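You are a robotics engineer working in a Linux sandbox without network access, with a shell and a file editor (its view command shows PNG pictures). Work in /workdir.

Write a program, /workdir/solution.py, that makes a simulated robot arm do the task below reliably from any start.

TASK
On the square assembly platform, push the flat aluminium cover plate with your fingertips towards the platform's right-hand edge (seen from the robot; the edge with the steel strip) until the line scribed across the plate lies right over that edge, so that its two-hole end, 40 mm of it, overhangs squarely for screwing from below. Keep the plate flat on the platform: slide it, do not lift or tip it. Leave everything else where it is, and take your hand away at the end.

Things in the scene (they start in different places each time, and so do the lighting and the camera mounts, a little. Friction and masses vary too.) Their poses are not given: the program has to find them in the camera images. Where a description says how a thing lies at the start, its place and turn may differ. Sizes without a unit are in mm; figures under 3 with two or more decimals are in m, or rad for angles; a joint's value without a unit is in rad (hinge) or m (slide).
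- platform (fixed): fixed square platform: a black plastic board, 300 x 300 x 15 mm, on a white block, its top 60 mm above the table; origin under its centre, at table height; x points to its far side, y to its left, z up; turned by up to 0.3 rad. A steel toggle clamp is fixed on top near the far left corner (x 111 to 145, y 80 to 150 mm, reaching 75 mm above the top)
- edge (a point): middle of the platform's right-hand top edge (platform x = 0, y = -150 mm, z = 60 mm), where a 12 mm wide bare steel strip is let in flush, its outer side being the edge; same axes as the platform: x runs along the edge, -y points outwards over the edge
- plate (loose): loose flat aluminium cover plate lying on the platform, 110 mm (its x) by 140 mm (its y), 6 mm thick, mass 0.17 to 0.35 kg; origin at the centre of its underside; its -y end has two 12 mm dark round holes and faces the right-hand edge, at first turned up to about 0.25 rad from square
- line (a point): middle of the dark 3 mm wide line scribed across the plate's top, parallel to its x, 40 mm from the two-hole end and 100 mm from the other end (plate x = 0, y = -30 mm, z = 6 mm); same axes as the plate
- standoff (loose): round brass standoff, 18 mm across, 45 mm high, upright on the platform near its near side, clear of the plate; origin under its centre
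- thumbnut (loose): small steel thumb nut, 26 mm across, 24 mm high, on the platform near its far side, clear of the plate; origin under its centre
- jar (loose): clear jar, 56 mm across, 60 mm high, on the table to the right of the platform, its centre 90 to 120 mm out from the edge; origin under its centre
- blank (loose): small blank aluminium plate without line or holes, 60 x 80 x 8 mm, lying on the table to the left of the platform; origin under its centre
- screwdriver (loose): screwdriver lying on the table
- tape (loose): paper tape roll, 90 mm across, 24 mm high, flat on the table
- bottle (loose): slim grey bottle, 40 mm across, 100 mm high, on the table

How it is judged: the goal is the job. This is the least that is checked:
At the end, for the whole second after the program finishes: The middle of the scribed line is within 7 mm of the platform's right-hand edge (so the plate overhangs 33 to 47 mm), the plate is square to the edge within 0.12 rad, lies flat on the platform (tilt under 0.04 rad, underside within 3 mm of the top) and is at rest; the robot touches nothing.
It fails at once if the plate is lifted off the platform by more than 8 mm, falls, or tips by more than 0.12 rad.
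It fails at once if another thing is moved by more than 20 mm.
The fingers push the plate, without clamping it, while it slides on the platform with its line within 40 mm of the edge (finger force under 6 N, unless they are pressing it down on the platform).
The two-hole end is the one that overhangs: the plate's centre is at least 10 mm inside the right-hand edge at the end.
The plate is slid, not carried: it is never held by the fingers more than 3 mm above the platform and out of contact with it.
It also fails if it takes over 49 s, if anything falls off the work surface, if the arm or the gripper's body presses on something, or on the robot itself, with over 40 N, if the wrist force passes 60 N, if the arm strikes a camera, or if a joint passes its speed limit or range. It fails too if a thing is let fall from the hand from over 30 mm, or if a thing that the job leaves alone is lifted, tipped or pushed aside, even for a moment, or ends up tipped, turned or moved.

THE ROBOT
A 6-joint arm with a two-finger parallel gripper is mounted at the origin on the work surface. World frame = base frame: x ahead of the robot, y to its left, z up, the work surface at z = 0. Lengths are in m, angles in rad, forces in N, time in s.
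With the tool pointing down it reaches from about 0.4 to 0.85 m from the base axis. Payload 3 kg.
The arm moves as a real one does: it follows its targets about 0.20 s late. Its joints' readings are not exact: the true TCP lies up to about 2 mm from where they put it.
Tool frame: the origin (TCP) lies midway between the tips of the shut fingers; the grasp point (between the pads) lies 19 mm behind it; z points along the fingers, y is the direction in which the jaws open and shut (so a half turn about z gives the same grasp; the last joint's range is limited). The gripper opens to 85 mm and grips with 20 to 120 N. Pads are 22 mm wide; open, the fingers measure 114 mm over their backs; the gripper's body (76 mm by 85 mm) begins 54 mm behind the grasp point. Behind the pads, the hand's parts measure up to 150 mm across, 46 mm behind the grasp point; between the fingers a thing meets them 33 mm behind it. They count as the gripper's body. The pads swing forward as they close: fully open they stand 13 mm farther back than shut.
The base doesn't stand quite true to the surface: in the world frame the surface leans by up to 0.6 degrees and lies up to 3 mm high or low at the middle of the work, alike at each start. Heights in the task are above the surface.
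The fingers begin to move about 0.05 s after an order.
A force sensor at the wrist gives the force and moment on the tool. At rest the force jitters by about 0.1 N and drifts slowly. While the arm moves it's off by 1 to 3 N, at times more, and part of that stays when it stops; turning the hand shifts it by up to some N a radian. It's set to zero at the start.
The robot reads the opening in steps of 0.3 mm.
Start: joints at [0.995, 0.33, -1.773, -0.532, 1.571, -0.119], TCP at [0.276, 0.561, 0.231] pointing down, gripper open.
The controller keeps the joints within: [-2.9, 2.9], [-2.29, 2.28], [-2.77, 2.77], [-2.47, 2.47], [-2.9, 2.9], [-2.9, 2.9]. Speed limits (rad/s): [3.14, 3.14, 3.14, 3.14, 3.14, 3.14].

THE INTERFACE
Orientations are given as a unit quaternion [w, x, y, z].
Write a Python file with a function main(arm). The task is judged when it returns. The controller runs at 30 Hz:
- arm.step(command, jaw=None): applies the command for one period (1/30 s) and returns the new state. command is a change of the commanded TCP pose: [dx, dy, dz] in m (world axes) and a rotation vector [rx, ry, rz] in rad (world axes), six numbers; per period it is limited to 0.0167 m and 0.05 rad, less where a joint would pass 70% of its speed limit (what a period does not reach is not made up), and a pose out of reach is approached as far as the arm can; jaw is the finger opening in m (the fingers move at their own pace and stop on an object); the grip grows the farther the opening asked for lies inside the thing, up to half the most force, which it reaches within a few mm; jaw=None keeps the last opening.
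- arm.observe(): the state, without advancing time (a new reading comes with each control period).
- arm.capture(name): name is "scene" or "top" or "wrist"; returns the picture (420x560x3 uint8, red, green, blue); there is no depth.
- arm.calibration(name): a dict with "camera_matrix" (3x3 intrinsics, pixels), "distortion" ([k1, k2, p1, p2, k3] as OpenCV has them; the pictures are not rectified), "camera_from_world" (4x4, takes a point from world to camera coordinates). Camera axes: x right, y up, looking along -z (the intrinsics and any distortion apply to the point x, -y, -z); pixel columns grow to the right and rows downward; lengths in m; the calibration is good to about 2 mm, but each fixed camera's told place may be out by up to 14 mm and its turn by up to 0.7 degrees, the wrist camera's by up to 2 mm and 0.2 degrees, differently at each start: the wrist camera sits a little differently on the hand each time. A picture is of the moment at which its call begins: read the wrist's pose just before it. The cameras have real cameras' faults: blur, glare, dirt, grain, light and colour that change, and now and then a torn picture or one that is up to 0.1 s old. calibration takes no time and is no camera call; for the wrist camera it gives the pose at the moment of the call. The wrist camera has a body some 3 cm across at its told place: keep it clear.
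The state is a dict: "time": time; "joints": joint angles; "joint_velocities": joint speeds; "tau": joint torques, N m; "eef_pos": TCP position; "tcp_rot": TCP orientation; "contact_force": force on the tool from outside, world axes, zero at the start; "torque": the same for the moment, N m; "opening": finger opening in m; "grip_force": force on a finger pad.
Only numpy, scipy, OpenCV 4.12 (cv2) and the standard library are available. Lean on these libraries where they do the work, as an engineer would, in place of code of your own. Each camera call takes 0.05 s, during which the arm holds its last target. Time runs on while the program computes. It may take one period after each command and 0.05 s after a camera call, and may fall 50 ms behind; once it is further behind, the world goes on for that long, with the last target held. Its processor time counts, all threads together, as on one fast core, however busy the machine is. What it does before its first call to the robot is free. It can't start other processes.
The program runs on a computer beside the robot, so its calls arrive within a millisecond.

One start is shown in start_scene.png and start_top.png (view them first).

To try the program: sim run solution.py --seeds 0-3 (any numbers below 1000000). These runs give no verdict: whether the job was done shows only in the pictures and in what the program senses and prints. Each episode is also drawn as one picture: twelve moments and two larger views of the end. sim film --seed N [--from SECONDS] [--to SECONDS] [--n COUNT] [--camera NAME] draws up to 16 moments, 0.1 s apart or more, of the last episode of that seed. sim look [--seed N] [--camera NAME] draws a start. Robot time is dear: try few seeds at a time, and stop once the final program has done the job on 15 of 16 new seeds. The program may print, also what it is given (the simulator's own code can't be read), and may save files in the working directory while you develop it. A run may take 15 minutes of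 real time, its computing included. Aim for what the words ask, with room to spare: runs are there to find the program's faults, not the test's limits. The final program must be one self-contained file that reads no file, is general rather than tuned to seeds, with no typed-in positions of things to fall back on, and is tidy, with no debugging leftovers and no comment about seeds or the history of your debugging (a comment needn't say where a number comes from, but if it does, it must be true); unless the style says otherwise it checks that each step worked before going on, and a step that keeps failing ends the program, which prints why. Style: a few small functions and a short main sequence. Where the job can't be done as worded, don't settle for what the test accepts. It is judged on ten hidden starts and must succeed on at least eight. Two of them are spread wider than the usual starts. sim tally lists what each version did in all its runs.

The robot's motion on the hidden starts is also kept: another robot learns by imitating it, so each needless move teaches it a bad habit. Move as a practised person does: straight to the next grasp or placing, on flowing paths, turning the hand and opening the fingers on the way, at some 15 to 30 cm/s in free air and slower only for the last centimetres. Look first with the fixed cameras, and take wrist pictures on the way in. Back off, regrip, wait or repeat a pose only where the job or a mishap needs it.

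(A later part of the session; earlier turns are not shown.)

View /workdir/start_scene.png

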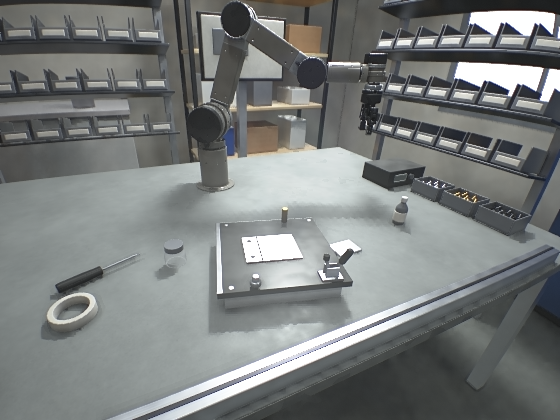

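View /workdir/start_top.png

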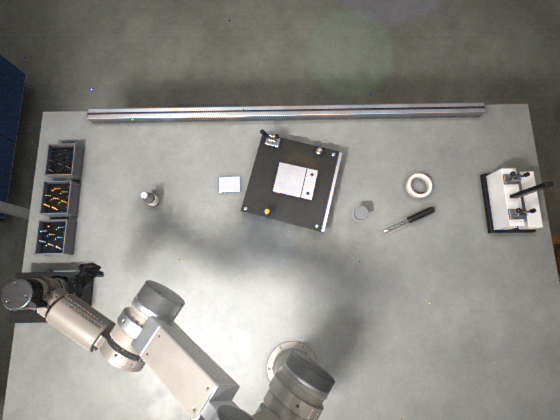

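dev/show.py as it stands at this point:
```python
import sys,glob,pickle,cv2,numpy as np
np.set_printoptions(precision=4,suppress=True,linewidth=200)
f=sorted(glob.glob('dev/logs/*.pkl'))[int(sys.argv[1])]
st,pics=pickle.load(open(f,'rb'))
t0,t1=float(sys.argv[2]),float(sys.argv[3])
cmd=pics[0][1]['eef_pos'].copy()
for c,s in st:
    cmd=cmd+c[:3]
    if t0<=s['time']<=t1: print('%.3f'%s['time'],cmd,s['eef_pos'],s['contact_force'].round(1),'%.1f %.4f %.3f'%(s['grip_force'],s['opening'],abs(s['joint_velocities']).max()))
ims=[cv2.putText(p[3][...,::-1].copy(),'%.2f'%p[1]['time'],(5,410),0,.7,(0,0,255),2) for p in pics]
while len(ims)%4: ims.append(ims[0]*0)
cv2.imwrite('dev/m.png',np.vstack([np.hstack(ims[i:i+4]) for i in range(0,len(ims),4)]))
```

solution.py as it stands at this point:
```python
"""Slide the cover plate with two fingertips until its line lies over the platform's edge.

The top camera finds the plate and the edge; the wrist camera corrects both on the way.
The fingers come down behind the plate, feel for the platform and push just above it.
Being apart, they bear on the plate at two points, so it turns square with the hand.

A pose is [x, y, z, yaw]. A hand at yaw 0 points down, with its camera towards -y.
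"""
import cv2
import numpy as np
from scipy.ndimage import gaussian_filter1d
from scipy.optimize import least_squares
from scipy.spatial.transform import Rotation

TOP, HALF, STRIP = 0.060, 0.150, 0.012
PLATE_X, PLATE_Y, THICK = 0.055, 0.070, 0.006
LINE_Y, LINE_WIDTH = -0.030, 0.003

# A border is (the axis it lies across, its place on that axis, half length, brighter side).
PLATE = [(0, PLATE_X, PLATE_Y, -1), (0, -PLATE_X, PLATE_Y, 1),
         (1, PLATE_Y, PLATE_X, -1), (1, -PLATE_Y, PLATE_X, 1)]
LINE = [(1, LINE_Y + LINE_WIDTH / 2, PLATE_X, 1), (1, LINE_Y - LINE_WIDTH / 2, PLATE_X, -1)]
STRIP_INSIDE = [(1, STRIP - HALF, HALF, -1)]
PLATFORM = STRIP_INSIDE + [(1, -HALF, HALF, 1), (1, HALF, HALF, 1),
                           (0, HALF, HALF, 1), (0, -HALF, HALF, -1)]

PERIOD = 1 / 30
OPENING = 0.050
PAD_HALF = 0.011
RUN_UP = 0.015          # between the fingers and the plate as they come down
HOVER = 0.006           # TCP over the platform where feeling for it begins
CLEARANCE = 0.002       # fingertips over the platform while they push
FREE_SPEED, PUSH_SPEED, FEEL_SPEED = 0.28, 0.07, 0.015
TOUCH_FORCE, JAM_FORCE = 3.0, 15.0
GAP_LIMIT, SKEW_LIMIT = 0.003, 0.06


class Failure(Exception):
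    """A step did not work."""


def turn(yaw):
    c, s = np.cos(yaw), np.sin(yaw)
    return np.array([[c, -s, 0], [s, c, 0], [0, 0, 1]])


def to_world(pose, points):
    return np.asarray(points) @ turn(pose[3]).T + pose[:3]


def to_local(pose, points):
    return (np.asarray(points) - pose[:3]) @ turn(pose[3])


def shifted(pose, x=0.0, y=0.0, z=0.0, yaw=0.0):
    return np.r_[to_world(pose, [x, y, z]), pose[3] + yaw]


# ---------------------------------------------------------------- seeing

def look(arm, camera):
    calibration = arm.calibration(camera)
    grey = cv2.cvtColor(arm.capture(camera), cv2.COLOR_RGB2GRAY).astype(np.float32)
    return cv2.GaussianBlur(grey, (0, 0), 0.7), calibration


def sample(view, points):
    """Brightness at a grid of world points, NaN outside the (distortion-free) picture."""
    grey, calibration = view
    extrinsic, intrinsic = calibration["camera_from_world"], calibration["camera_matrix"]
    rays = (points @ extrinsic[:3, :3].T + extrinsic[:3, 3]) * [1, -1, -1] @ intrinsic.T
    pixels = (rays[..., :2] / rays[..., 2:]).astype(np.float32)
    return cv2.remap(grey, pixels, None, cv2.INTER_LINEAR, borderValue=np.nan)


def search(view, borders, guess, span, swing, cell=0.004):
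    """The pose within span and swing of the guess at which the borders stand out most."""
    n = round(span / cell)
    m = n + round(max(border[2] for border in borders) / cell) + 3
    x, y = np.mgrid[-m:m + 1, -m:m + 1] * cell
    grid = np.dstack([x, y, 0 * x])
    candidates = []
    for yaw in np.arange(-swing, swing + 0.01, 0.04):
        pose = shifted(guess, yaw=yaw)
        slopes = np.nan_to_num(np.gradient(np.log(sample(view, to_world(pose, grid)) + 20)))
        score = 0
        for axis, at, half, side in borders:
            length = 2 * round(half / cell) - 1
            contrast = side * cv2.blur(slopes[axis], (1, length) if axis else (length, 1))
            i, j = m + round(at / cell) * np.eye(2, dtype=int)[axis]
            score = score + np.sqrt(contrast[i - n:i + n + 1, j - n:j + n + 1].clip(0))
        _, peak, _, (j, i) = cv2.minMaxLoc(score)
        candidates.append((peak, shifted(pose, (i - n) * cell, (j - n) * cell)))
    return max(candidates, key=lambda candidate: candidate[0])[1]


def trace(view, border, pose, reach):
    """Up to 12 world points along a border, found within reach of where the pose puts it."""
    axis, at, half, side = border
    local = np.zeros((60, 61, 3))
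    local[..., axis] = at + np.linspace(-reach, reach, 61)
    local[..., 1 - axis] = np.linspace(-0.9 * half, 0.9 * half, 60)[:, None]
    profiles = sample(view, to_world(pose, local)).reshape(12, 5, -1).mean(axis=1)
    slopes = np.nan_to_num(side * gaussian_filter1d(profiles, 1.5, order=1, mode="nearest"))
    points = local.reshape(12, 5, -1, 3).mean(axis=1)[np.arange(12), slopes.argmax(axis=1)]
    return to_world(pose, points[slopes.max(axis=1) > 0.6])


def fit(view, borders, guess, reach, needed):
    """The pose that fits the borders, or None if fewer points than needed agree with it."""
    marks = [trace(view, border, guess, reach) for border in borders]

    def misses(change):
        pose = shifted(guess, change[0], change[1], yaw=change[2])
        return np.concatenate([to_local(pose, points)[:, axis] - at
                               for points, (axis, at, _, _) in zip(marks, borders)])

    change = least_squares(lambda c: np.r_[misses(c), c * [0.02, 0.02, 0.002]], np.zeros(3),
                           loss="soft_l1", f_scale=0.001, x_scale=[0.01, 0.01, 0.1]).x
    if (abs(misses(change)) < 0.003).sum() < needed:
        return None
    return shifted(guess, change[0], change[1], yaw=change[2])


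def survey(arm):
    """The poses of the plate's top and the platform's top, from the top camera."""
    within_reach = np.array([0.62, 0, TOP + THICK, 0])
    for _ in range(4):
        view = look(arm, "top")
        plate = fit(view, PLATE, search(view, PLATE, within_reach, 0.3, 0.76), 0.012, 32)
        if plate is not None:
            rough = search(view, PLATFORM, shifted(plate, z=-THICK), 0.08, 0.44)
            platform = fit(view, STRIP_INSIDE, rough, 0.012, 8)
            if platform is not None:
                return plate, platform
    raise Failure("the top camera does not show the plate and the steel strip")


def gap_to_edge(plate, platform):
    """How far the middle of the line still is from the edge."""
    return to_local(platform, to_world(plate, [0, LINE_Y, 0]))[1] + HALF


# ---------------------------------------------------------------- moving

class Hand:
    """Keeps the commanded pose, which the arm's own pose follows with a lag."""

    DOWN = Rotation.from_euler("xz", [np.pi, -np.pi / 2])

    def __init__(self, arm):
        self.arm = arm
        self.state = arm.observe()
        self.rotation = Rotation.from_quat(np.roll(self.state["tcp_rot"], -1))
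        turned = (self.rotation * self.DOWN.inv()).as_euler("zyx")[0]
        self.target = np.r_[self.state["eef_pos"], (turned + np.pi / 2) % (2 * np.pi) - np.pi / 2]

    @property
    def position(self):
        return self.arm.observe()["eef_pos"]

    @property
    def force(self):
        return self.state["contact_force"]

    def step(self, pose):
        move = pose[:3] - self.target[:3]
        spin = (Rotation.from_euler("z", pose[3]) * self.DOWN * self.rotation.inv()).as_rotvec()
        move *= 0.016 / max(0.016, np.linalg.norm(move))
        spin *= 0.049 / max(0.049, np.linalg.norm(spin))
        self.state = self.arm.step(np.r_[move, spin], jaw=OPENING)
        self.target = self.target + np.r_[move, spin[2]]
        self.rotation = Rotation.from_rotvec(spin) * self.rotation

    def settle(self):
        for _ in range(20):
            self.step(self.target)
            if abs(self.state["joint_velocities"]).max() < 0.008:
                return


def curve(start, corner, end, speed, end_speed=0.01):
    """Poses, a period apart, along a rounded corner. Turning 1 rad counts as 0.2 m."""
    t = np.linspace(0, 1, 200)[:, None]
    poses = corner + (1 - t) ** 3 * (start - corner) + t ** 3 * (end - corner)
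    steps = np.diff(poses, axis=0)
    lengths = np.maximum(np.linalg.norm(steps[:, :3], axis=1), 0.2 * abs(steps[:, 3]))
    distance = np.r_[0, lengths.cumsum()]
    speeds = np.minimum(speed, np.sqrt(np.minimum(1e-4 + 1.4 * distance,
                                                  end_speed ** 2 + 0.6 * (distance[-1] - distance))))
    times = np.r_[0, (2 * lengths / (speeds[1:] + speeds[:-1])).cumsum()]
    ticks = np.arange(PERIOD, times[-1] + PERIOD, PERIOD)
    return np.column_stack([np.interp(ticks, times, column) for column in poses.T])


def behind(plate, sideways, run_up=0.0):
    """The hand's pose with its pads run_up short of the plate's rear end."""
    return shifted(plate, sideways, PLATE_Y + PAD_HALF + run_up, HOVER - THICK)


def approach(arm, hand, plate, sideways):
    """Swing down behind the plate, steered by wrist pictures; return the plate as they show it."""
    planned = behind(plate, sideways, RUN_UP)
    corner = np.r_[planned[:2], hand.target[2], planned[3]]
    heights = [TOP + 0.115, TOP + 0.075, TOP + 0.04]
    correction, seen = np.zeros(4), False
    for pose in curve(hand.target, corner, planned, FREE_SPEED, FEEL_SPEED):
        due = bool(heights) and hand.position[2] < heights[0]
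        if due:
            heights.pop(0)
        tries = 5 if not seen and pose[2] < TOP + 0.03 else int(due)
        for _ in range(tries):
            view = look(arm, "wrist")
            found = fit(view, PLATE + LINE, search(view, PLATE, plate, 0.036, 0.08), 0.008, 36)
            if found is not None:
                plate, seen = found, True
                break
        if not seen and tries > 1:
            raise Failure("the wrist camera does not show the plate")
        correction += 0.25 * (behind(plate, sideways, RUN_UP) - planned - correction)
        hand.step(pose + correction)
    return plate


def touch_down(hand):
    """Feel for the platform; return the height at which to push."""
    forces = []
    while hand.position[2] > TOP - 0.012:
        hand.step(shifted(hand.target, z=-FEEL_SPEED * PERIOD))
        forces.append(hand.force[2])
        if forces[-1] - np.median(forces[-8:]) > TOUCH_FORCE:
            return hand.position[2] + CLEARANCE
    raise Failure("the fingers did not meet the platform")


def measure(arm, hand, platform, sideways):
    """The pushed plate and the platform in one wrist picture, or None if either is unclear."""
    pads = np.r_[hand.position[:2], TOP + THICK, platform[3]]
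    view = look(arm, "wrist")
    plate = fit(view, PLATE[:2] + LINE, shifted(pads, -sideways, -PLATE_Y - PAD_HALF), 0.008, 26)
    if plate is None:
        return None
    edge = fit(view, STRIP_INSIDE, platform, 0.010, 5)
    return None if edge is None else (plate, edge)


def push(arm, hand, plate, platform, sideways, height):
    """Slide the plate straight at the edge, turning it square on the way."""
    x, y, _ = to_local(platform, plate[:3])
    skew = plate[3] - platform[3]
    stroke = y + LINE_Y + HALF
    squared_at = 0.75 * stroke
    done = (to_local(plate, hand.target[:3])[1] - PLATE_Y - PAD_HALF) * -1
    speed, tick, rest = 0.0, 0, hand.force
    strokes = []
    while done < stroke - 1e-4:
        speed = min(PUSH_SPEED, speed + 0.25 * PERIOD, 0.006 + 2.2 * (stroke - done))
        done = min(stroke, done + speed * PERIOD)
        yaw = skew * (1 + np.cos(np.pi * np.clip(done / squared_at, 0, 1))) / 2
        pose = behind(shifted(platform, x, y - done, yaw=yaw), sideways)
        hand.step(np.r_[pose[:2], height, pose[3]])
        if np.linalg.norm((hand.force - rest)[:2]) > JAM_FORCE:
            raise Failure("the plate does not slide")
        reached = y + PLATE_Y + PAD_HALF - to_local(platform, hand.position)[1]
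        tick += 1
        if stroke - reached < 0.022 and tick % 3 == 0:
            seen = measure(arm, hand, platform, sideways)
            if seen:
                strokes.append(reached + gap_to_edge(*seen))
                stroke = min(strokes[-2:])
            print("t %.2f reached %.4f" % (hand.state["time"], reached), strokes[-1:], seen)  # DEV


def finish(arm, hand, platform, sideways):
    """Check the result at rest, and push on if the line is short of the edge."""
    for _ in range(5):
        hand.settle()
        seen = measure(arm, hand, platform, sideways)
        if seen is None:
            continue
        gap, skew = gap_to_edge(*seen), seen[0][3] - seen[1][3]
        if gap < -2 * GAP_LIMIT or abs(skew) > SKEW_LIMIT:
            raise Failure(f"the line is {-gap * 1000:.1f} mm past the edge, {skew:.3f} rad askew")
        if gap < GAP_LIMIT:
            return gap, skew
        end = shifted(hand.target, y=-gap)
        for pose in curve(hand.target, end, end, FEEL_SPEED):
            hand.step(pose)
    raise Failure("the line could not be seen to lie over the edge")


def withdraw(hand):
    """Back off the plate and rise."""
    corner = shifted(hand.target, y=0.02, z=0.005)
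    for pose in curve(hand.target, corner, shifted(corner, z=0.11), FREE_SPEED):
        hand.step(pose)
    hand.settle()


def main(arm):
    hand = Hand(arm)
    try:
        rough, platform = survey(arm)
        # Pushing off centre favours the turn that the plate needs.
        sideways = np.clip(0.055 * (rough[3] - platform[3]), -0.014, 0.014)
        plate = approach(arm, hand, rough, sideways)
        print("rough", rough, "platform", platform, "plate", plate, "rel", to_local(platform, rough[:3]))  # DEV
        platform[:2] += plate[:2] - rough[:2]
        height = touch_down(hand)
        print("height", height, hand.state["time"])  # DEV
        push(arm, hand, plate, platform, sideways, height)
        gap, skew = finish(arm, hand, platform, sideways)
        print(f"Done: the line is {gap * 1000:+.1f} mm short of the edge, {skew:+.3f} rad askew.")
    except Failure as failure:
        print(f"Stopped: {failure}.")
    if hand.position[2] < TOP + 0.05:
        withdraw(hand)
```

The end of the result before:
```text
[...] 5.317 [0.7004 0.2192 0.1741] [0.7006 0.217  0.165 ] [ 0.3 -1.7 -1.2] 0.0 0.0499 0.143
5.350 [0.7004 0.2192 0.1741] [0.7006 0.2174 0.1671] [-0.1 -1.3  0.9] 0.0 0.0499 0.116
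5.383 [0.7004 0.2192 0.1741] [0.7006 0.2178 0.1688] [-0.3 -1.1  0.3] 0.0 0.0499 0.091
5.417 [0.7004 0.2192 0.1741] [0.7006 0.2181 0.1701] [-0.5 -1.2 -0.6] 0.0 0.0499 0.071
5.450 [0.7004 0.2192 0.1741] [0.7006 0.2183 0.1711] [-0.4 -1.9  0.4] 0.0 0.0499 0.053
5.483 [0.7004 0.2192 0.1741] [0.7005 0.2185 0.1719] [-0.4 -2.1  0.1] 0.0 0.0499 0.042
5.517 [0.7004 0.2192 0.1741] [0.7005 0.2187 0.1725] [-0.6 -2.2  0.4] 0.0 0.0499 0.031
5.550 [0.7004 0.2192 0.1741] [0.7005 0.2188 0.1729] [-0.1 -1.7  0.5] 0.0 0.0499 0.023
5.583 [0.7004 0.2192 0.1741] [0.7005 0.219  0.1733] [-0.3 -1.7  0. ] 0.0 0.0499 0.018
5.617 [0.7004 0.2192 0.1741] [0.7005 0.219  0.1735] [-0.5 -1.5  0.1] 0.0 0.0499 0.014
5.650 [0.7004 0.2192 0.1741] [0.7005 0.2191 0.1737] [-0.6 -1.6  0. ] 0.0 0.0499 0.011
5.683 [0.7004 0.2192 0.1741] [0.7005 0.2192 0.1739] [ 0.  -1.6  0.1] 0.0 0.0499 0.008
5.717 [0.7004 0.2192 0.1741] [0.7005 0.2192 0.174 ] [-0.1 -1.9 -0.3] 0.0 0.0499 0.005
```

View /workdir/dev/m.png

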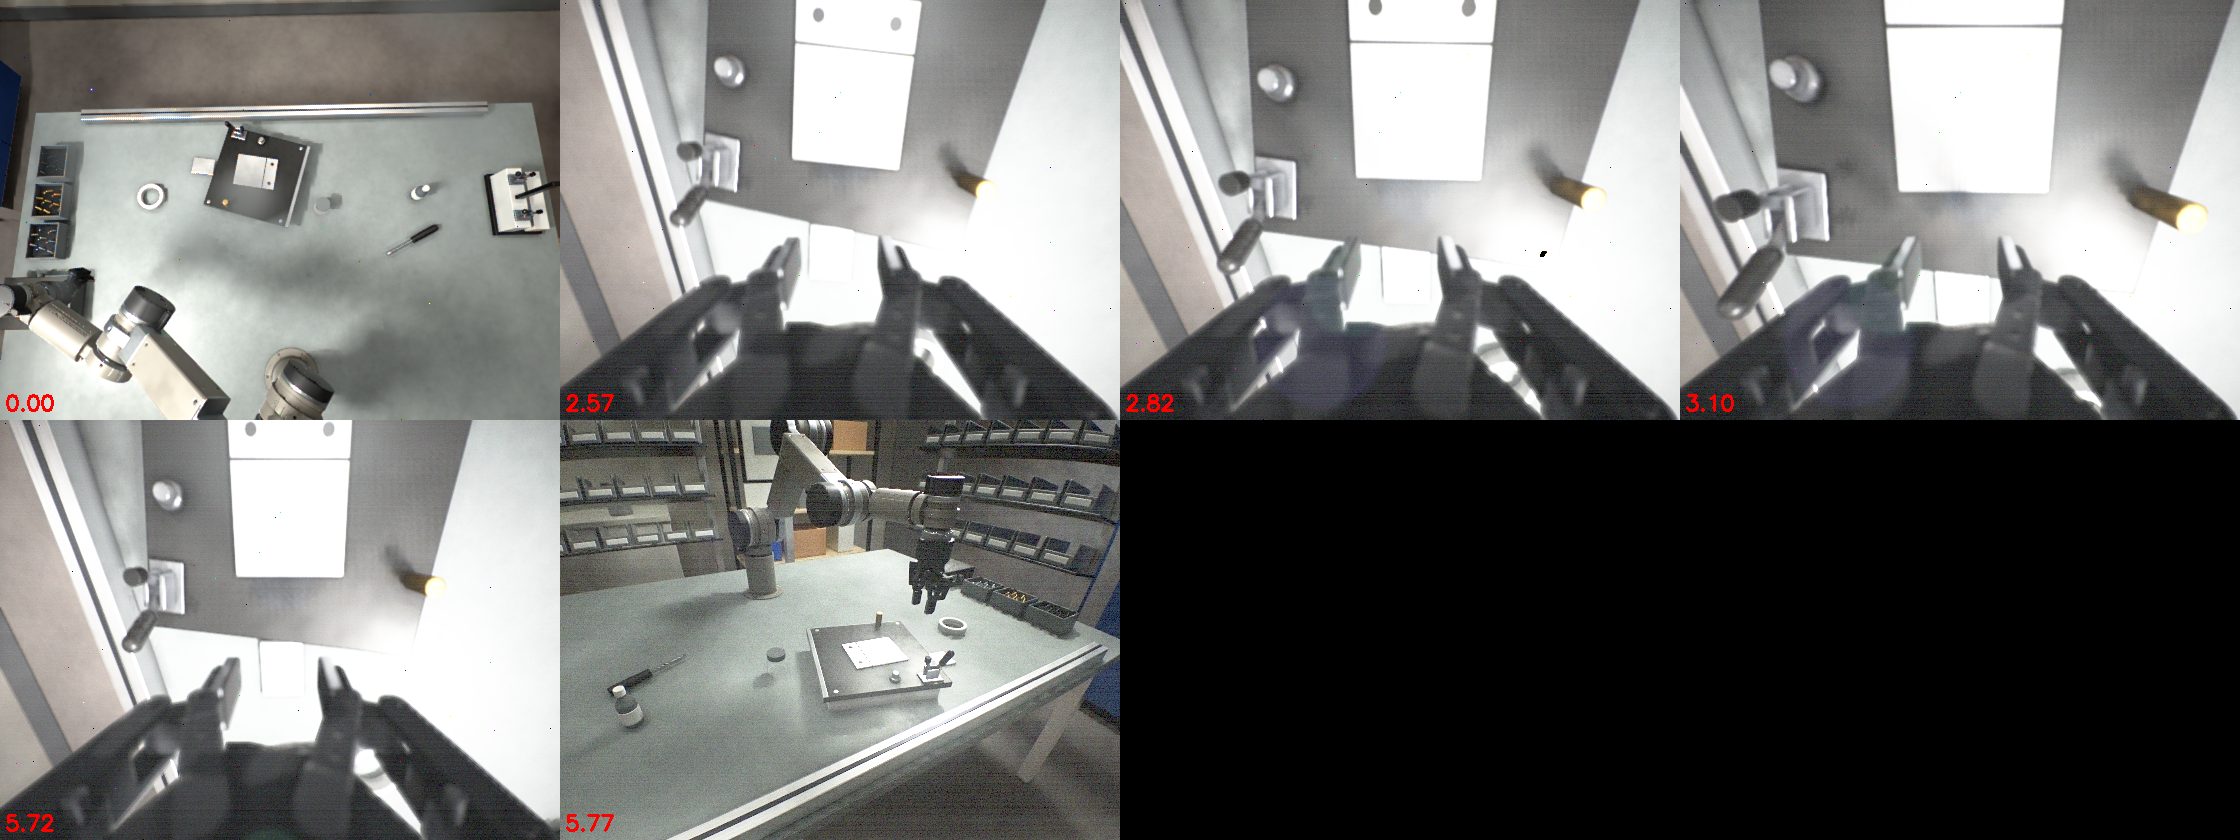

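```bash
cd /workdir; python - <<'E'
s=open('solution.py').read()
s=s.replace("HOVER = 0.006           # TCP over the platform where feeling for it begins","HOVER = 0.002           # TCP over the platform as feeling begins; open, the tips are higher")
s=s.replace("0.28, 0.07, 0.015","0.28, 0.07, 0.006").replace("= 3.0, 15.0","= 2.0, 15.0")
a=s.index("def touch_down"); b=s.index("def measure")
s=s[:a]+'''def touch_down(hand, spot):
    """Feel for the platform at the spot, and end with the fingertips just clear of it."""
    forces = []
    while hand.position[2] > TOP - 0.012:
        hand.step(np.r_[spot[:2], hand.target[2] - FEEL_SPEED * PERIOD, spot[3]])
        forces.append(hand.force[2])
        if forces[-1] - np.median(forces[-8:]) > TOUCH_FORCE and hand.position[2] < TOP + 0.006:
            clear = np.r_[spot[:2], hand.position[2] + CLEARANCE, spot[3]]
            for _ in range(4):
                hand.step(clear)
            return
    raise Failure("the fingers did not meet the platform")


'''+s[b:]
s=s.replace("def push(arm, hand, plate, platform, sideways, height)","def push(arm, hand, plate, platform, sideways)")
s=s.replace("    done = (to_local(plate, hand.target[:3])[1] - PLATE_Y - PAD_HALF) * -1\n    speed, tick, rest = 0.0, 0, hand.force\n","    done, speed, tick = -RUN_UP, 0.0, 0\n")
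s=s.replace("pose[:2], height, pose[3]","pose[:2], hand.target[2], pose[3]")
s=s.replace("np.linalg.norm((hand.force - rest)[:2]) > JAM_FORCE","done > 0 and np.linalg.norm(hand.force) > JAM_FORCE")
s=s.replace("height = touch_down(hand)","touch_down(hand, behind(plate, sideways, RUN_UP))").replace('"height", height','"height", hand.target[2]').replace("platform, sideways, height)","platform, sideways)")
s=s.replace("curve(hand.target, end, end, FEEL_SPEED)","curve(hand.target, end, end, 0.02)")
open('solution.py','w').write(s)
E
cat solution.py dev/wrap.py > dev/run.py;  sim run dev/run.py --seeds 0; python dev/show.py -1 3.4 9
```

View /workdir/dev/m.png

```text
seed 0: ran (7.92 s, 0.08 s of it while the program computed)
  peaks (forces smoothed over 0.04 s; joint_speed as a share of its limit): {'wrist_N': 25.94, 'joint_speed': 0.33}
  printed:
    rough [ 0.6837  0.1061  0.066  -0.1824] platform [ 0.6729  0.0982  0.06   -0.3002] plate [ 0.6723  0.1073  0.066  -0.1768] rel [0.008  0.0107 0.006 ]
    height 0.05911917640395753 4.65
    Stopped: the plate does not slide.
    /workdir/dev/logs/1799217378670.pkl
seed 0 drawn, picture: /workdir/pics/film_3_0.png
1 run
3.417 [0.6956 0.2007 0.0618] [0.6962 0.2017 0.0685] [-1.2 -1.9  0. ] 0.0 0.0499 0.091
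3.450 [0.6956 0.2007 0.0616] [0.6961 0.2014 0.0671] [-0.7 -1.7  0.2] 0.0 0.0499 0.076
3.483 [0.6956 0.2007 0.0614] [0.6961 0.2012 0.066 ] [-0.5 -0.9 -0.3] 0.0 0.0499 0.062
3.517 [0.6956 0.2007 0.0612] [0.6961 0.2011 0.0651] [-0.3 -1.1 -0.6] 0.0 0.0499 0.049
3.550 [0.6956 0.2007 0.061 ] [0.696  0.201  0.0644] [-0.2 -1.8 -0.6] 0.0 0.0499 0.040
3.583 [0.6956 0.2007 0.0608] [0.696  0.201  0.0638] [-0.5 -1.6 -0.2] 0.0 0.0499 0.034
3.617 [0.6956 0.2007 0.0606] [0.696  0.201  0.0633] [-0.6 -1.6 -0.8] 0.0 0.0499 0.029
3.650 [0.6956 0.2007 0.0604] [0.6959 0.201  0.0629] [-0.6 -1.6 -0.6] 0.0 0.0499 0.025
3.683 [0.6956 0.2007 0.0602] [0.6959 0.201  0.0625] [-0.3 -1.5 -0.3] 0.0 0.0499 0.021
3.717 [0.6956 0.2007 0.06  ] [0.6959 0.201  0.0622] [-0.5 -1.6 -0.4] 0.0 0.0499 0.019
3.750 [0.6956 0.2007 0.0598] [0.6959 0.201  0.0619] [-0.3 -1.5 -0.7] 0.0 0.0499 0.016
3.783 [0.6956 0.2007 0.0596] [0.6959 0.201  0.0616] [-0.3 -1.9 -0.2] 0.0 0.0499 0.016
3.817 [0.6956 0.2007 0.0594] [0.6959 0.201  0.0614] [ 0.2 -1.6 -0.3] 0.0 0.0499 0.015
3.850 [0.6956 0.2007 0.0592] [0.6959 0.2009 0.0611] [-0.1 -1.6 -0.2] 0.0 0.0499 0.023
3.883 [0.6956 0.2007 0.059 ] [0.6959 0.2007 0.0609] [-0.  -1.9 -0.3] 0.0 0.0499 0.019
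3.917 [0.6956 0.2007 0.0588] [0.6959 0.2007 0.0607] [-0.3 -1.6 -0.6] 0.0 0.0499 0.013
3.950 [0.6956 0.2007 0.0586] [0.6959 0.2007 0.0605] [-0.4 -1.4 -0.4] 0.0 0.0499 0.014
3.983 [0.6956 0.2007 0.0584] [0.6959 0.2007 0.0602] [-0.5 -1.6  0. ] 0.0 0.0499 0.014
4.017 [0.6956 0.2007 0.0582] [0.6959 0.2007 0.06  ] [-0.7 -1.2 -0.1] 0.0 0.0499 0.013
4.050 [0.6956 0.2007 0.058 ] [0.6959 0.2007 0.0598] [-0.4 -1.5 -0.2] 0.0 0.0499 0.013
4.083 [0.6956 0.2007 0.0578] [0.6959 0.2007 0.0596] [-0.4 -1.7 -0.1] 0.0 0.0499 0.012
4.117 [0.6956 0.2007 0.0576] [0.6958 0.2007 0.0594] [-0.2 -1.8 -0.1] 0.0 0.0499 0.013
4.150 [0.6956 0.2007 0.0574] [0.6958 0.2007 0.0592] [-0.4 -1.5 -0.1] 0.0 0.0499 0.014
4.183 [0.6956 0.2007 0.0572] [0.6958 0.2007 0.059 ] [-0.2 -1.8 -0.3] 0.0 0.0499 0.012
4.217 [0.6956 0.2007 0.057 ] [0.6958 0.2007 0.0588] [ 0.  -1.5  0.2] 0.0 0.0499 0.013
4.250 [0.6956 0.2007 0.0568] [0.6958 0.2007 0.0586] [-0.1 -1.6  0.1] 0.0 0.0499 0.012
4.283 [0.6956 0.2007 0.0566] [0.6958 0.2007 0.0584] [-0.1 -1.5 -0.3] 0.0 0.0499 0.014
4.317 [0.6956 0.2007 0.0564] [0.6958 0.2007 0.0582] [-0.1 -1.3 -0.3] 0.0 0.0499 0.013
4.350 [0.6956 0.2007 0.0562] [0.6958 0.2007 0.058 ] [-0.2 -1.8 -0.5] 0.0 0.0499 0.013
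4.383 [0.6956 0.2007 0.056 ] [0.6958 0.2007 0.0578] [-0.6 -1.5 -0.5] 0.0 0.0499 0.012
4.417 [0.6956 0.2007 0.0558] [0.6958 0.2007 0.0576] [-0.5 -1.3 -0.4] 0.0 0.0499 0.012
4.450 [0.6956 0.2007 0.0556] [0.6958 0.2007 0.0574] [-0.1 -1.3 -0.6] 0.0 0.0499 0.014
4.483 [0.6956 0.2007 0.0554] [0.6958 0.2007 0.0572] [-0.4 -1.4  0.3] 0.5 0.0499 0.014
4.517 [0.6956 0.2007 0.0552] [0.6959 0.2007 0.0571] [-4.8 -2.9  6. ] 3.3 0.0499 0.017
4.550 [0.6956 0.2007 0.0591] [0.696  0.2007 0.0571] [-8.  -3.7 10.3] 5.2 0.0499 0.011
4.583 [0.6956 0.2007 0.0591] [0.696  0.2007 0.0571] [-10.   -4.6  11.2] 5.7 0.0499 0.001
4.617 [0.6956 0.2007 0.0591] [0.696  0.2007 0.0571] [-10.2  -4.8  11. ] 5.6 0.0499 0.001
4.650 [0.6956 0.2007 0.0591] [0.696  0.2007 0.0571] [-10.   -4.4  11.1] 5.6 0.0499 0.000
4.683 [0.6973 0.2    0.0591] [0.696  0.2007 0.0571] [-10.3  -4.7  11.4] 5.7 0.0499 0.001
4.717 [0.6971 0.1995 0.0591] [0.696  0.2007 0.0571] [-10.1  -4.5  11.2] 5.7 0.0499 0.001
4.750 [0.6969 0.1987 0.0591] [0.696  0.2007 0.0571] [-10.1  -4.8  11.4] 5.7 0.0499 0.001
4.783 [0.6966 0.1976 0.0591] [0.696  0.2007 0.0571] [-10.2  -4.6  11. ] 5.7 0.0499 0.001
4.817 [0.6962 0.1963 0.0591] [0.696  0.2007 0.0571] [-10.1  -4.6  11.1] 5.7 0.0499 0.001
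4.850 [0.6957 0.1947 0.0591] [0.696  0.2006 0.0571] [-10.6  -2.4  11.1] 5.7 0.0499 0.009
4.883 [0.6951 0.1928 0.0591] [0.6961 0.2005 0.0571] [-5.2  3.3  8.1] 4.0 0.0499 0.013
4.917 [0.6944 0.1907 0.0591] [0.6962 0.2    0.0571] [-1.9  4.4  6.5] 3.2 0.0499 0.026
4.950 [0.6937 0.1885 0.0591] [0.6962 0.1996 0.057 ] [ 1.6 15.2 17.7] 9.1 0.0499 0.041
4.983 [0.6931 0.1862 0.0591] [0.696  0.1994 0.057 ] [ 7.9 15.2 18. ] 9.1 0.0499 0.048
5.017 [0.6924 0.184  0.0591] [0.6957 0.1984 0.057 ] [ 6.  15.5 17.9] 9.2 0.0499 0.091
5.050 [0.6925 0.1847 0.0593] [0.6953 0.197  0.057 ] [ 5.6 15.8 18.2] 9.3 0.0499 0.111
5.083 [0.6928 0.1861 0.0597] [0.6948 0.1955 0.057 ] [ 5.5 15.7 17.7] 9.3 0.0499 0.113
5.117 [0.6931 0.1883 0.0603] [0.6943 0.194  0.057 ] [ 4.5 15.6 17.8] 9.2 0.0499 0.095
5.150 [0.6937 0.1911 0.0612] [0.694  0.1928 0.057 ] [ 4.  13.9 16.5] 8.7 0.0499 0.065
5.183 [0.6942 0.1945 0.063 ] [0.6937 0.1921 0.057 ] [ 5.5 11.5 15.2] 7.9 0.0499 0.030
5.217 [0.6948 0.1976 0.0663] [0.6936 0.1918 0.057 ] [ 4.4  7.  10.8] 5.3 0.0499 0.006
5.250 [0.6952 0.1998 0.0712] [0.6936 0.1918 0.0571] [2.3 3.7 6.5] 3.2 0.0499 0.010
5.283 [0.6955 0.2012 0.0772] [0.6935 0.1917 0.0572] [ 0.3 -1.8  0.4] 0.1 0.0499 0.046
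5.317 [0.6956 0.2021 0.0841] [0.6929 0.1914 0.0572] [ 0.2 -1.7 -1.4] 0.0 0.0499 0.193
5.350 [0.6957 0.2027 0.0916] [0.6919 0.1911 0.0576] [-1.2 -1.7 -1.6] 0.0 0.0499 0.291
5.383 [0.6958 0.2031 0.0988] [0.6916 0.1912 0.06  ] [-1.  -1.4 -2.2] 0.0 0.0499 0.336
5.417 [0.6958 0.2033 0.1057] [0.6922 0.192  0.0644] [-0.9 -1.  -2.7] 0.0 0.0499 0.345
5.450 [0.6958 0.2034 0.1123] [0.693  0.1932 0.0699] [-0.7 -1.8  0. ] 0.0 0.0499 0.366
5.483 [0.6959 0.2035 0.1186] [0.6936 0.1942 0.0757] [-0.7 -2.7 -0.1] 0.0 0.0499 0.396
5.517 [0.6959 0.2036 0.1245] [0.6941 0.1951 0.0817] [-1.4 -2.9  1.5] 0.0 0.0499 0.420
5.550 [0.6959 0.2036 0.1301] [0.6944 0.1959 0.0878] [-0.3 -0.8  1.7] 0.0 0.0499 0.429
5.583 [0.6959 0.2037 0.1354] [0.6947 0.1964 0.0939] [-1.1 -1.5  0.8] 0.0 0.0499 0.430
5.617 [0.6959 0.2037 0.1403] [0.6949 0.1969 0.1   ] [-1.  -0.7  0.3] 0.0 0.0499 0.424
5.650 [0.6959 0.2037 0.1449] [0.6951 0.1973 0.106 ] [-1.2 -1.5  0.9] 0.0 0.0499 0.418
5.683 [0.6959 0.2037 0.1491] [0.6952 0.1975 0.1118] [ 0.7 -0.7  1.4] 0.0 0.0499 0.406
5.717 [0.6959 0.2037 0.1531] [0.6953 0.1977 0.1175] [ 0.5 -3.4  1.2] 0.0 0.0499 0.392
5.750 [0.6959 0.2037 0.1567] [0.6954 0.1979 0.1228] [ 0.1 -2.5  0.9] 0.0 0.0499 0.375
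5.783 [0.6959 0.2037 0.1599] [0.6955 0.198  0.1279] [ 0.3 -3.2  1. ] 0.0 0.0499 0.357
5.817 [0.6959 0.2037 0.1629] [0.6955 0.1981 0.1327] [-0.1 -2.4  0.6] 0.0 0.0499 0.338
5.850 [0.6959 0.2037 0.1654] [0.6956 0.1982 0.1372] [ 0.2 -2.1 -0.2] 0.0 0.0499 0.317
5.883 [0.6959 0.2037 0.1677] [0.6956 0.1982 0.1414] [ 0.1 -2.9  1.5] 0.0 0.0499 0.298
5.917 [0.6959 0.2037 0.1696] [0.6956 0.1983 0.1454] [ 0.5 -2.6  0.7] 0.0 0.0499 0.296
5.950 [0.6959 0.2037 0.1712] [0.6956 0.1987 0.1494] [ 1.4 -1.9  0.7] 0.0 0.0499 0.276
5.983 [0.6959 0.2037 0.1725] [0.6957 0.1992 0.1533] [ 0.6 -1.1  1.1] 0.0 0.0499 0.248
6.017 [0.6959 0.2037 0.1732] [0.6959 0.1998 0.157 ] [-0.3 -1.1  0.6] 0.0 0.0499 0.220
6.050 [0.6959 0.2037 0.1739] [0.696  0.2004 0.1603] [-0.2 -1.5  0.5] 0.0 0.0499 0.193
6.083 [0.6959 0.2037 0.1741] [0.696  0.2009 0.1631] [-0.2 -0.6 -0.3] 0.0 0.0499 0.167
6.117 [0.6959 0.2037 0.1741] [0.6961 0.2014 0.1656] [-0.5 -1.1  0.1] 0.0 0.0499 0.141
6.150 [0.6959 0.2037 0.1741] [0.6961 0.2018 0.1676] [-0.4 -1.4  0.7] 0.0 0.0499 0.114
6.183 [0.6959 0.2037 0.1741] [0.696  0.2022 0.1692] [-0.4 -1.7  0.9] 0.0 0.0499 0.091
6.217 [0.6959 0.2037 0.1741] [0.696  0.2026 0.1705] [-0.2 -2.8  0.4] 0.0 0.0499 0.070
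6.250 [0.6959 0.2037 0.1741] [0.696  0.2028 0.1714] [-0.6 -2.   0.1] 0.0 0.0499 0.052
6.283 [0.6959 0.2037 0.1741] [0.696  0.203  0.1721] [-0.9 -1.7 -0.2] 0.0 0.0499 0.040
6.317 [0.6959 0.2037 0.1741] [0.696  0.2032 0.1727] [-0.5 -1.9  0.2] 0.0 0.0499 0.030
6.350 [0.6959 0.2037 0.1741] [0.6959 0.2034 0.1731] [-0.2 -1.5  0.2] 0.0 0.0499 0.024
6.383 [0.6959 0.2037 0.1741] [0.6959 0.2035 0.1734] [-0.1 -1.6 -0.2] 0.0 0.0499 0.017
6.417 [0.6959 0.2037 0.1741] [0.6959 0.2036 0.1736] [-0.4 -1.4 -0.4] 0.0 0.0499 0.012
6.450 [0.6959 0.2037 0.1741] [0.6959 0.2037 0.1738] [-0.1 -1.4 -0.2] 0.0 0.0499 0.010
6.483 [0.6959 0.2037 0.1741] [0.6959 0.2037 0.174 ] [-0.3 -1.6 -0.1] 0.0 0.0499 0.008
6.517 [0.6959 0.2037 0.1741] [0.696  0.2038 0.1741] [-0.4 -1.8 -0.2] 0.0 0.0499 0.004
```

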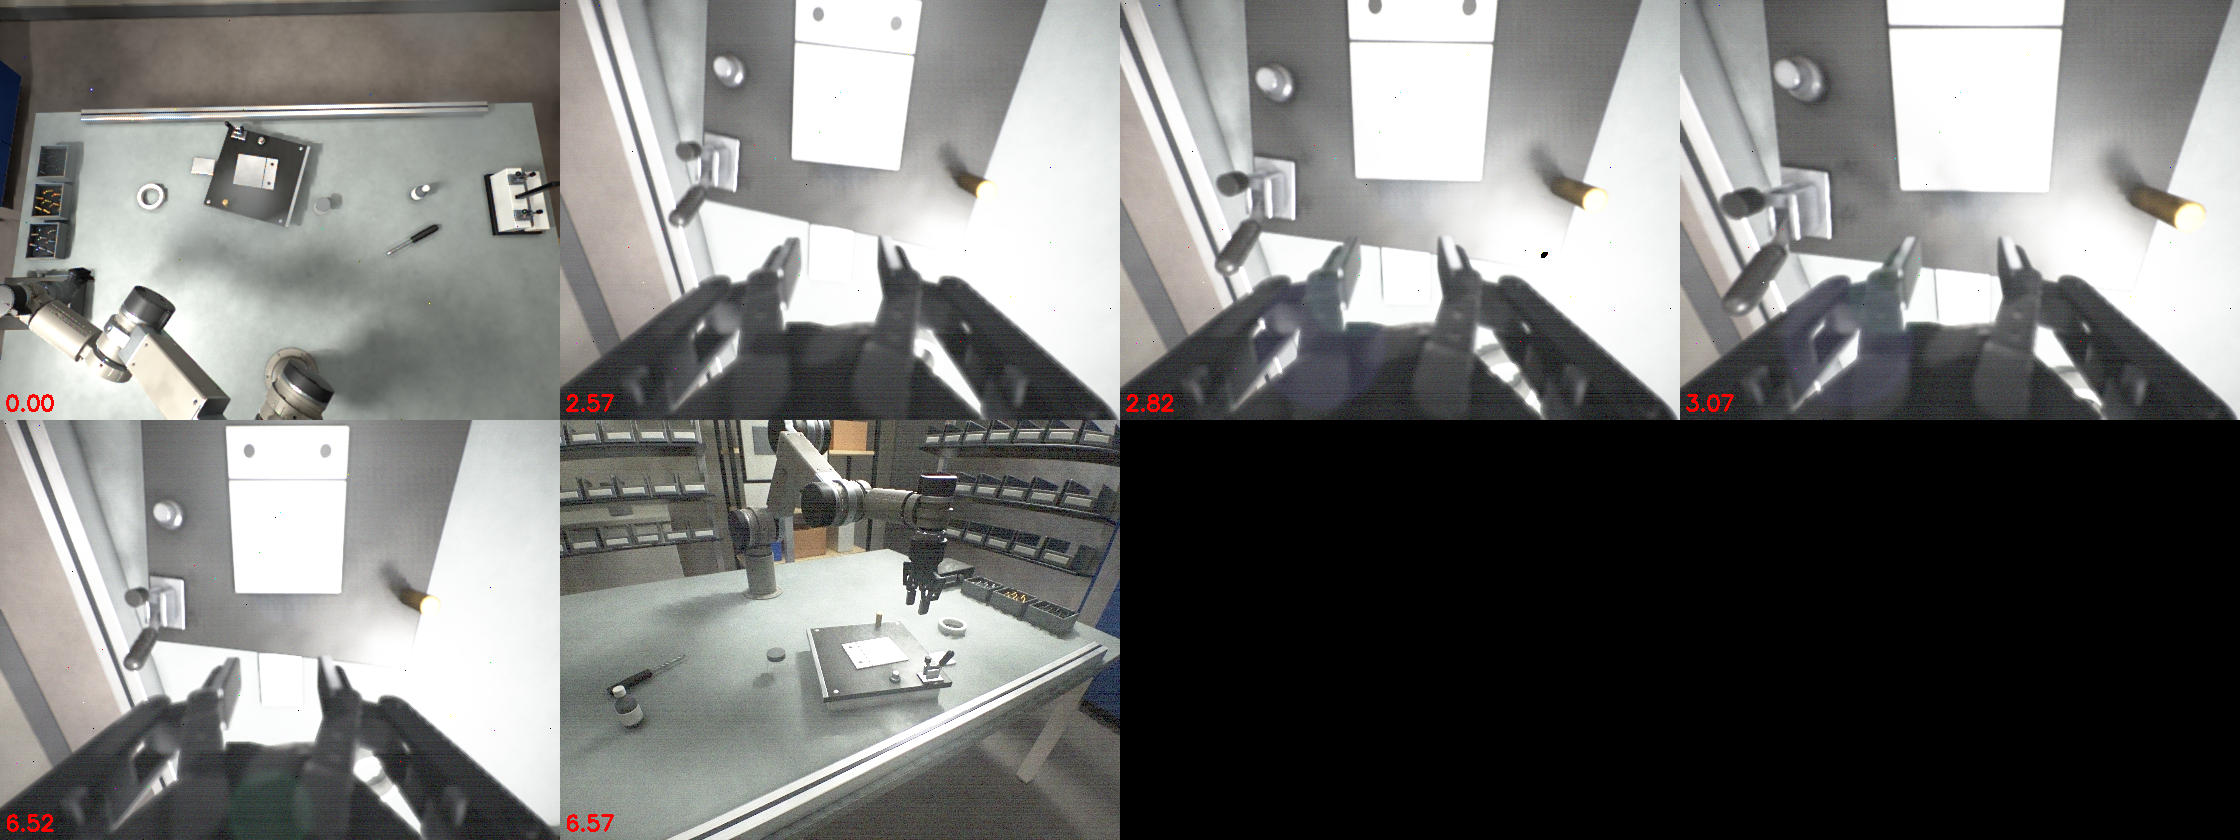

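```bash
cd /workdir; python - <<'E'
import glob,pickle,numpy as np
np.set_printoptions(precision=4,suppress=True,linewidth=200)
st,p=pickle.load(open(sorted(glob.glob('dev/logs/*.pkl'))[-1],'rb'))
for c,s in st:
    if 4.3<s['time']<5.55 or s['time']>6.3: print('%.3f'%s['time'],(c[:3]*1e3).round(1),s['joints'],s['tau'].round(1),s['contact_force'].round(1))
E
```

```text
4.317 [ 0.   0.  -0.2] [ 0.1785  0.8514 -1.5329 -0.813   1.5695  1.9266] [-13.1 -22.9   3.8 -13.4  -1.3   1.2] [-0.1 -1.3 -0.3]
4.350 [ 0.   0.  -0.2] [ 0.1785  0.8518 -1.5329 -0.8134  1.5695  1.9266] [-13.  -22.9   3.8 -13.3  -1.3   1.2] [-0.2 -1.8 -0.5]
4.383 [ 0.   0.  -0.2] [ 0.1785  0.8522 -1.5329 -0.8138  1.5695  1.9266] [-12.9 -22.9   3.8 -13.3  -1.3   1.2] [-0.6 -1.5 -0.5]
4.417 [ 0.   0.  -0.2] [ 0.1785  0.8526 -1.533  -0.8143  1.5695  1.9266] [-12.8 -22.9   3.8 -13.4  -1.3   1.2] [-0.5 -1.3 -0.4]
4.450 [ 0.   0.  -0.2] [ 0.1785  0.853  -1.533  -0.8147  1.5695  1.9266] [-12.6 -22.9   3.8 -13.3  -1.3   1.2] [-0.1 -1.3 -0.6]
4.483 [ 0.   0.  -0.2] [ 0.1785  0.8534 -1.533  -0.8151  1.5696  1.9266] [-12.6 -22.9   3.8 -13.4  -1.3   1.2] [-0.4 -1.4  0.3]
4.517 [ 0.   0.  -0.2] [ 0.1785  0.8537 -1.533  -0.8157  1.5695  1.9265] [-12.4 -19.8   3.7 -12.9  -1.3   1.2] [-4.8 -2.9  6. ]
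4.550 [0.  0.  3.9] [ 0.1785  0.8539 -1.533  -0.8161  1.5695  1.9265] [-12.4 -18.3   3.6 -13.   -1.3   1.1] [-8.  -3.7 10.3]
4.583 [0. 0. 0.] [ 0.1785  0.8539 -1.533  -0.8164  1.5695  1.9265] [-12.4 -21.5   3.7 -12.7  -1.3   1.2] [-10.   -4.6  11.2]
4.617 [0. 0. 0.] [ 0.1785  0.8539 -1.533  -0.8164  1.5695  1.9265] [-12.4 -31.1   3.9 -11.2  -1.2   1.2] [-10.2  -4.8  11. ]
4.650 [0. 0. 0.] [ 0.1785  0.8539 -1.533  -0.8164  1.5695  1.9265] [-12.4 -38.1   4.   -9.6  -1.3   1.2] [-10.   -4.4  11.1]
4.683 [ 1.7 -0.7  0. ] [ 0.1785  0.8539 -1.533  -0.8164  1.5695  1.9265] [-12.4 -43.3   4.1  -8.1  -1.3   1.1] [-10.3  -4.7  11.4]
4.717 [-0.2 -0.5  0. ] [ 0.1785  0.8539 -1.533  -0.8164  1.5695  1.9265] [-13.2 -44.7   6.4  -6.5  -1.3   1.1] [-10.1  -4.5  11.2]
4.750 [-0.2 -0.8  0. ] [ 0.1785  0.8539 -1.533  -0.8164  1.5695  1.9265] [-14.8 -44.   10.1  -4.7  -1.3   1. ] [-10.1  -4.8  11.4]
4.783 [-0.3 -1.1  0. ] [ 0.1785  0.8539 -1.533  -0.8164  1.5695  1.9265] [-16.8 -44.7  11.9  -3.4  -1.2   0.9] [-10.2  -4.6  11. ]
4.817 [-0.4 -1.3  0. ] [ 0.1785  0.8539 -1.533  -0.8164  1.5695  1.9265] [-19.5 -47.   11.8  -2.7  -1.3   0.7] [-10.1  -4.6  11.1]
4.850 [-0.5 -1.6  0. ] [ 0.1784  0.8539 -1.533  -0.8164  1.5696  1.9265] [-18.5 -50.7   9.5  -2.6  -1.2   0.4] [-10.6  -2.4  11.1]
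4.883 [-0.6 -1.9  0. ] [ 0.1781  0.8539 -1.533  -0.8164  1.5698  1.9266] [-21.7 -56.1   5.   -3.2  -1.2   0.1] [-5.2  3.3  8.1]
4.917 [-0.7 -2.1  0. ] [ 0.1775  0.854  -1.5329 -0.8165  1.5698  1.9266] [-21.9 -63.2  -1.8  -4.5  -1.3  -0.4] [-1.9  4.4  6.5]
4.950 [-0.7 -2.2  0. ] [ 0.1766  0.8539 -1.5335 -0.8167  1.5704  1.9267] [-25.7 -71.8  -5.1  -6.4  -1.5  -0.9] [ 1.6 15.2 17.7]
4.983 [-0.7 -2.2  0. ] [ 0.176   0.8533 -1.5344 -0.8168  1.5719  1.9266] [-29.  -69.   -9.7  -8.7  -2.   -1.6] [ 7.9 15.2 18. ]
5.017 [-0.7 -2.2  0. ] [ 0.1746  0.8522 -1.5369 -0.818   1.572   1.9263] [-28.6 -69.7  -8.5  -7.8  -2.   -2.1] [ 6.  15.5 17.9]
5.050 [0.1 0.7 0.2] [ 0.1729  0.8508 -1.5403 -0.8201  1.572   1.924 ] [-28.8 -69.4  -8.2  -7.5  -2.   -1.8] [ 5.6 15.8 18.2]
5.083 [0.3 1.4 0.4] [ 0.1709  0.8491 -1.5441 -0.8223  1.572   1.9215] [-27.6 -68.5  -7.5  -7.3  -2.   -1.7] [ 5.5 15.7 17.7]
5.117 [0.4 2.2 0.6] [ 0.169   0.8475 -1.5476 -0.8242  1.572   1.9197] [-26.2 -68.1  -6.7  -7.1  -2.   -1.8] [ 4.5 15.6 17.8]
5.150 [0.5 2.9 1. ] [ 0.1675  0.8462 -1.5503 -0.8254  1.5719  1.9183] [-24.7 -68.4  -6.   -7.1  -2.   -1.7] [ 4.  13.9 16.5]
5.183 [0.6 3.3 1.8] [ 0.1666  0.8453 -1.5519 -0.8258  1.5718  1.9175] [-22.8 -69.5  -5.1  -7.1  -2.   -1.6] [ 5.5 11.5 15.2]
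5.217 [0.6 3.1 3.3] [ 0.1663  0.8449 -1.5525 -0.8257  1.5716  1.9174] [-19.4 -73.7  -2.3  -4.9  -2.   -1.4] [ 4.4  7.  10.8]
5.250 [0.4 2.2 4.9] [ 0.1663  0.8448 -1.5525 -0.8256  1.5715  1.9174] [-10.  -79.2   6.2  -0.4  -1.9  -0.9] [2.3 3.7 6.5]
5.283 [0.3 1.4 6. ] [ 0.1662  0.8445 -1.5526 -0.8252  1.5712  1.9173] [ -0.  -86.7  17.7   4.9  -2.   -0.1] [ 0.3 -1.8  0.4]
5.317 [0.2 0.9 6.9] [ 0.1662  0.8432 -1.5526 -0.8212  1.5704  1.9173] [  9.4 -92.8  31.4   4.9  -1.5   0.6] [ 0.2 -1.7 -1.4]
5.350 [0.1 0.6 7.5] [ 0.1662  0.84   -1.5525 -0.8129  1.5699  1.9173] [ 18.5 -96.5  42.3   3.4  -1.4   1.5] [-1.2 -1.7 -1.6]
5.383 [0.1 0.4 7.3] [ 0.1664  0.8348 -1.5501 -0.8023  1.5699  1.9186] [ 17.2 -99.   41.7   2.5  -1.5   1.6] [-1.  -1.4 -2.2]
5.417 [0.  0.2 6.9] [ 0.1674  0.8275 -1.546  -0.7909  1.5699  1.9214] [ 16.9 -93.8  38.4   2.6  -1.5   1.2] [-0.9 -1.  -2.7]
5.450 [0.  0.1 6.6] [ 0.1688  0.8188 -1.5417 -0.7791  1.5699  1.9233] [ 15.4 -91.1  37.2   3.6  -1.5   1.3] [-0.7 -1.8  0. ]
5.483 [0.  0.1 6.3] [ 0.1701  0.8092 -1.5375 -0.7664  1.5699  1.9246] [ 15.2 -89.7  37.1   3.8  -1.5   1.3] [-0.7 -2.7 -0.1]
5.517 [0.  0.1 5.9] [ 0.1713  0.799  -1.5335 -0.7528  1.5699  1.9258] [ 15.1 -88.9  37.2   3.6  -1.4   1.3] [-1.4 -2.9  1.5]
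6.317 [0. 0. 0.] [ 0.1819  0.6538 -1.4606 -0.542   1.5699  1.9305] [ 15.3 -80.4  39.1   2.   -1.6   1.3] [-0.5 -1.9  0.2]
6.350 [0. 0. 0.] [ 0.1821  0.6533 -1.4601 -0.5411  1.5699  1.9305] [ 15.3 -80.5  39.2   2.   -1.6   1.3] [-0.2 -1.5  0.2]
6.383 [0. 0. 0.] [ 0.1823  0.6529 -1.4598 -0.5405  1.5699  1.9306] [ 15.3 -80.7  39.3   2.   -1.6   1.3] [-0.1 -1.6 -0.2]
6.417 [0. 0. 0.] [ 0.1824  0.6526 -1.4595 -0.54    1.5699  1.9306] [ 15.4 -80.7  39.3   2.   -1.6   1.3] [-0.4 -1.4 -0.4]
6.450 [0. 0. 0.] [ 0.1825  0.6523 -1.4593 -0.5396  1.5699  1.9306] [ 15.4 -80.8  39.4   2.1  -1.6   1.3] [-0.1 -1.4 -0.2]
6.483 [0. 0. 0.] [ 0.1826  0.6521 -1.4591 -0.5393  1.5699  1.9306] [ 15.4 -80.9  39.4   2.   -1.6   1.3] [-0.3 -1.6 -0.1]
6.517 [0. 0. 0.] [ 0.1826  0.652  -1.459  -0.5391  1.5699  1.9306] [ 15.4 -80.9  39.5   2.   -1.6   1.3] [-0.4 -1.8 -0.2]
```

```bash
cd /workdir; cat > dev/kin.py <<'E'
import glob,pickle,numpy as np
from scipy.optimize import least_squares
from scipy.spatial.transform import Rotation as R
np.set_printoptions(precision=4,suppress=True,linewidth=200)
def fk(q,P):
    h,a,b,c,d,e,o=P
    t2=q[...,1]; t3=t2-q[...,2]; t4=t3+q[...,3]
    f=q[...,4]-np.pi/2
    r=o+a*np.sin(t2)+b*np.sin(t3)+c*np.sin(t4)+d*np.cos(t4)*np.cos(f); z=h+a*np.cos(t2)+b*np.cos(t3)+c*np.cos(t4)-d*np.sin(t4)*np.cos(f)
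    l=e+SG*d*np.sin(f)
    return np.stack([r*np.cos(q[...,0])-l*np.sin(q[...,0]),r*np.sin(q[...,0])+l*np.cos(q[...,0]),z],-1)
SG=1
if __name__=='__main__':
  S=[s for f in sorted(glob.glob('dev/logs/*.pkl')) for c,s in pickle.load(open(f,'rb'))[0]]
  q=np.array([s['joints'] for s in S]); p=np.array([s['eef_pos'] for s in S])
  for SG in (1,-1):
    r=least_squares(lambda P:(fk(q,P)-p).ravel(),[.2,.4,.3,.2,.3,.07,0]); print(SG,r.x.tolist(),abs(r.fun).max())
E
python dev/kin.py
```

```text
1 [0.2755199999999967, 0.36190000000000005, 0.31484000000000006, 0.2320199999999979, 0.22689999999999672, 0.07418999999999999, 2.0578747535709386e-15] 4.440892098500626e-16
-1 [0.26828850931931414, 0.3618416405527831, 0.314895212064254, 0.23221767047060732, 0.21958922197783876, 0.07401826194135303, -0.0002031703906253228] 0.0006921565892901438
```

```bash
cd /workdir; cat > dev/ident.py <<'E'
import sys; sys.path.insert(0,'dev')
from kin import *
from scipy import signal
P=[0.27552,0.3619,0.31484,0.23202,0.2269,0.07419,0]
def ik(p):
    r=np.sqrt(p[0]**2+p[1]**2-P[5]**2); q1=np.arctan2(p[1],p[0])-np.arctan2(P[5],r)
    u=r-P[3]; w=p[2]+P[4]-P[0]
    q3=-np.arccos((u*u+w*w-P[1]**2-P[2]**2)/2/P[1]/P[2])
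    q2=np.arctan2(u,w)-np.arctan2(P[2]*np.sin(-q3),P[1]+P[2]*np.cos(q3))
    return np.array([q1,q2,q3,np.pi/2-q2+q3])
def jac(q):
    return np.array([(fk(q+1e-6*np.eye(6)[i],P)-fk(q,P))/1e-6 for i in range(4)])
if __name__=='__main__':
  D=[]
  for f in sorted(glob.glob('dev/logs/*.pkl')):
    st,pics=pickle.load(open(f,'rb'))
    cmd=pics[0][1]['eef_pos']+np.cumsum([c[:3] for c,s in st],0)
    t=np.array([s['time'] for c,s in st]); qc=np.array([ik(p) for p in cmd])
    g=lambda k:np.array([s[k] for c,s in st])
    ext=np.array([jac(s['joints'])@s['contact_force']*(np.linalg.norm(s['contact_force'])>5) for c,s in st])
    D.append((t,qc,g('joints'),g('joint_velocities'),g('tau'),ext))
  dt=1/600
  def filt(t,x,delay,a,b):
    T=np.arange(0,t[-1]+.01,dt); u=x[np.clip(np.searchsorted(t-1/30,T-delay+1e-9)-1,0,None)]
    for k in (a,b):
        al=1-np.exp(-dt/k); u=signal.lfilter([al],[1,al-1],u-u[0])+u[0]
    return T,u
  for j in range(4):
    best=None
    for delay in np.arange(0,.16,1/120):
      def res(p,out=False):
        A=[];y=[]
        for t,qc,q,v,tau,ext in D:
            T,u=filt(t,qc[:,j],delay,*np.exp(p)); uf=np.interp(t,T,u); du=np.interp(t,T,np.gradient(u,dt))
            e=uf-q[:,j]; I=np.cumsum(e*np.r_[0,np.diff(t)]); m=t>3.3
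            t2=q[:,1];t3=t2-q[:,2]
            A.append(np.c_[e,I,du,v[:,j],np.sin(t2),np.sin(t3),t*0+1][m]); y.append(tau[m,j])
        A=np.vstack(A);y=np.concatenate(y); c=np.linalg.lstsq(A,y,rcond=None)[0]
        return c if out else A@c-y
      r=least_squares(res,np.log([.08,.03]),bounds=(-7,0))
      if best is None or r.cost<best[0]: best=(r.cost,delay,np.exp(r.x),res(r.x,True),r.fun.std())
    print(j,best)
  import matplotlib; matplotlib.use('Agg'); import matplotlib.pyplot as plt
E
python dev/ident.py
```

```text
0 (np.float64(195.10926302987238), np.float64(0.09166666666666666), array([1.    , 0.0133]), array([ 1170.8377, -1018.0285,  2260.2124,  -119.015 ,  -656.978 ,  -428.4183,  1504.954 ]), np.float64(1.5150587759123695))
1 (np.float64(550.5817284196856), np.float64(0.03333333333333333), array([0.1722, 0.4302]), array([6994.2351, 4293.6059, 2350.3563, -189.34  , 2346.0791, -191.8961, -797.8739]), np.float64(2.5450799789112963))
2 (np.float64(288.3317216927451), np.float64(0.06666666666666667), array([0.3093, 0.1009]), array([ 2950.3862, -2335.1942,   941.69  ,   -77.0379,  -514.5045,  -443.2744,   548.7049]), np.float64(1.8417757470081932))
3 (np.float64(39.41497204268139), np.float64(0.058333333333333334), array([0.1382, 0.6318]), array([1088.5898, -562.9682,  911.797 ,  -32.7913,  -68.7534, -510.655 ,  486.0058]), np.float64(0.6809592891233002))
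Traceback (most recent call last):
  File "/workdir/dev/ident.py", line 43, in <module>
    import matplotlib; matplotlib.use('Agg'); import matplotlib.pyplot as plt
    ^^^^^^^^^^^^^^^^^
ModuleNotFoundError: No module named 'matplotlib'
```

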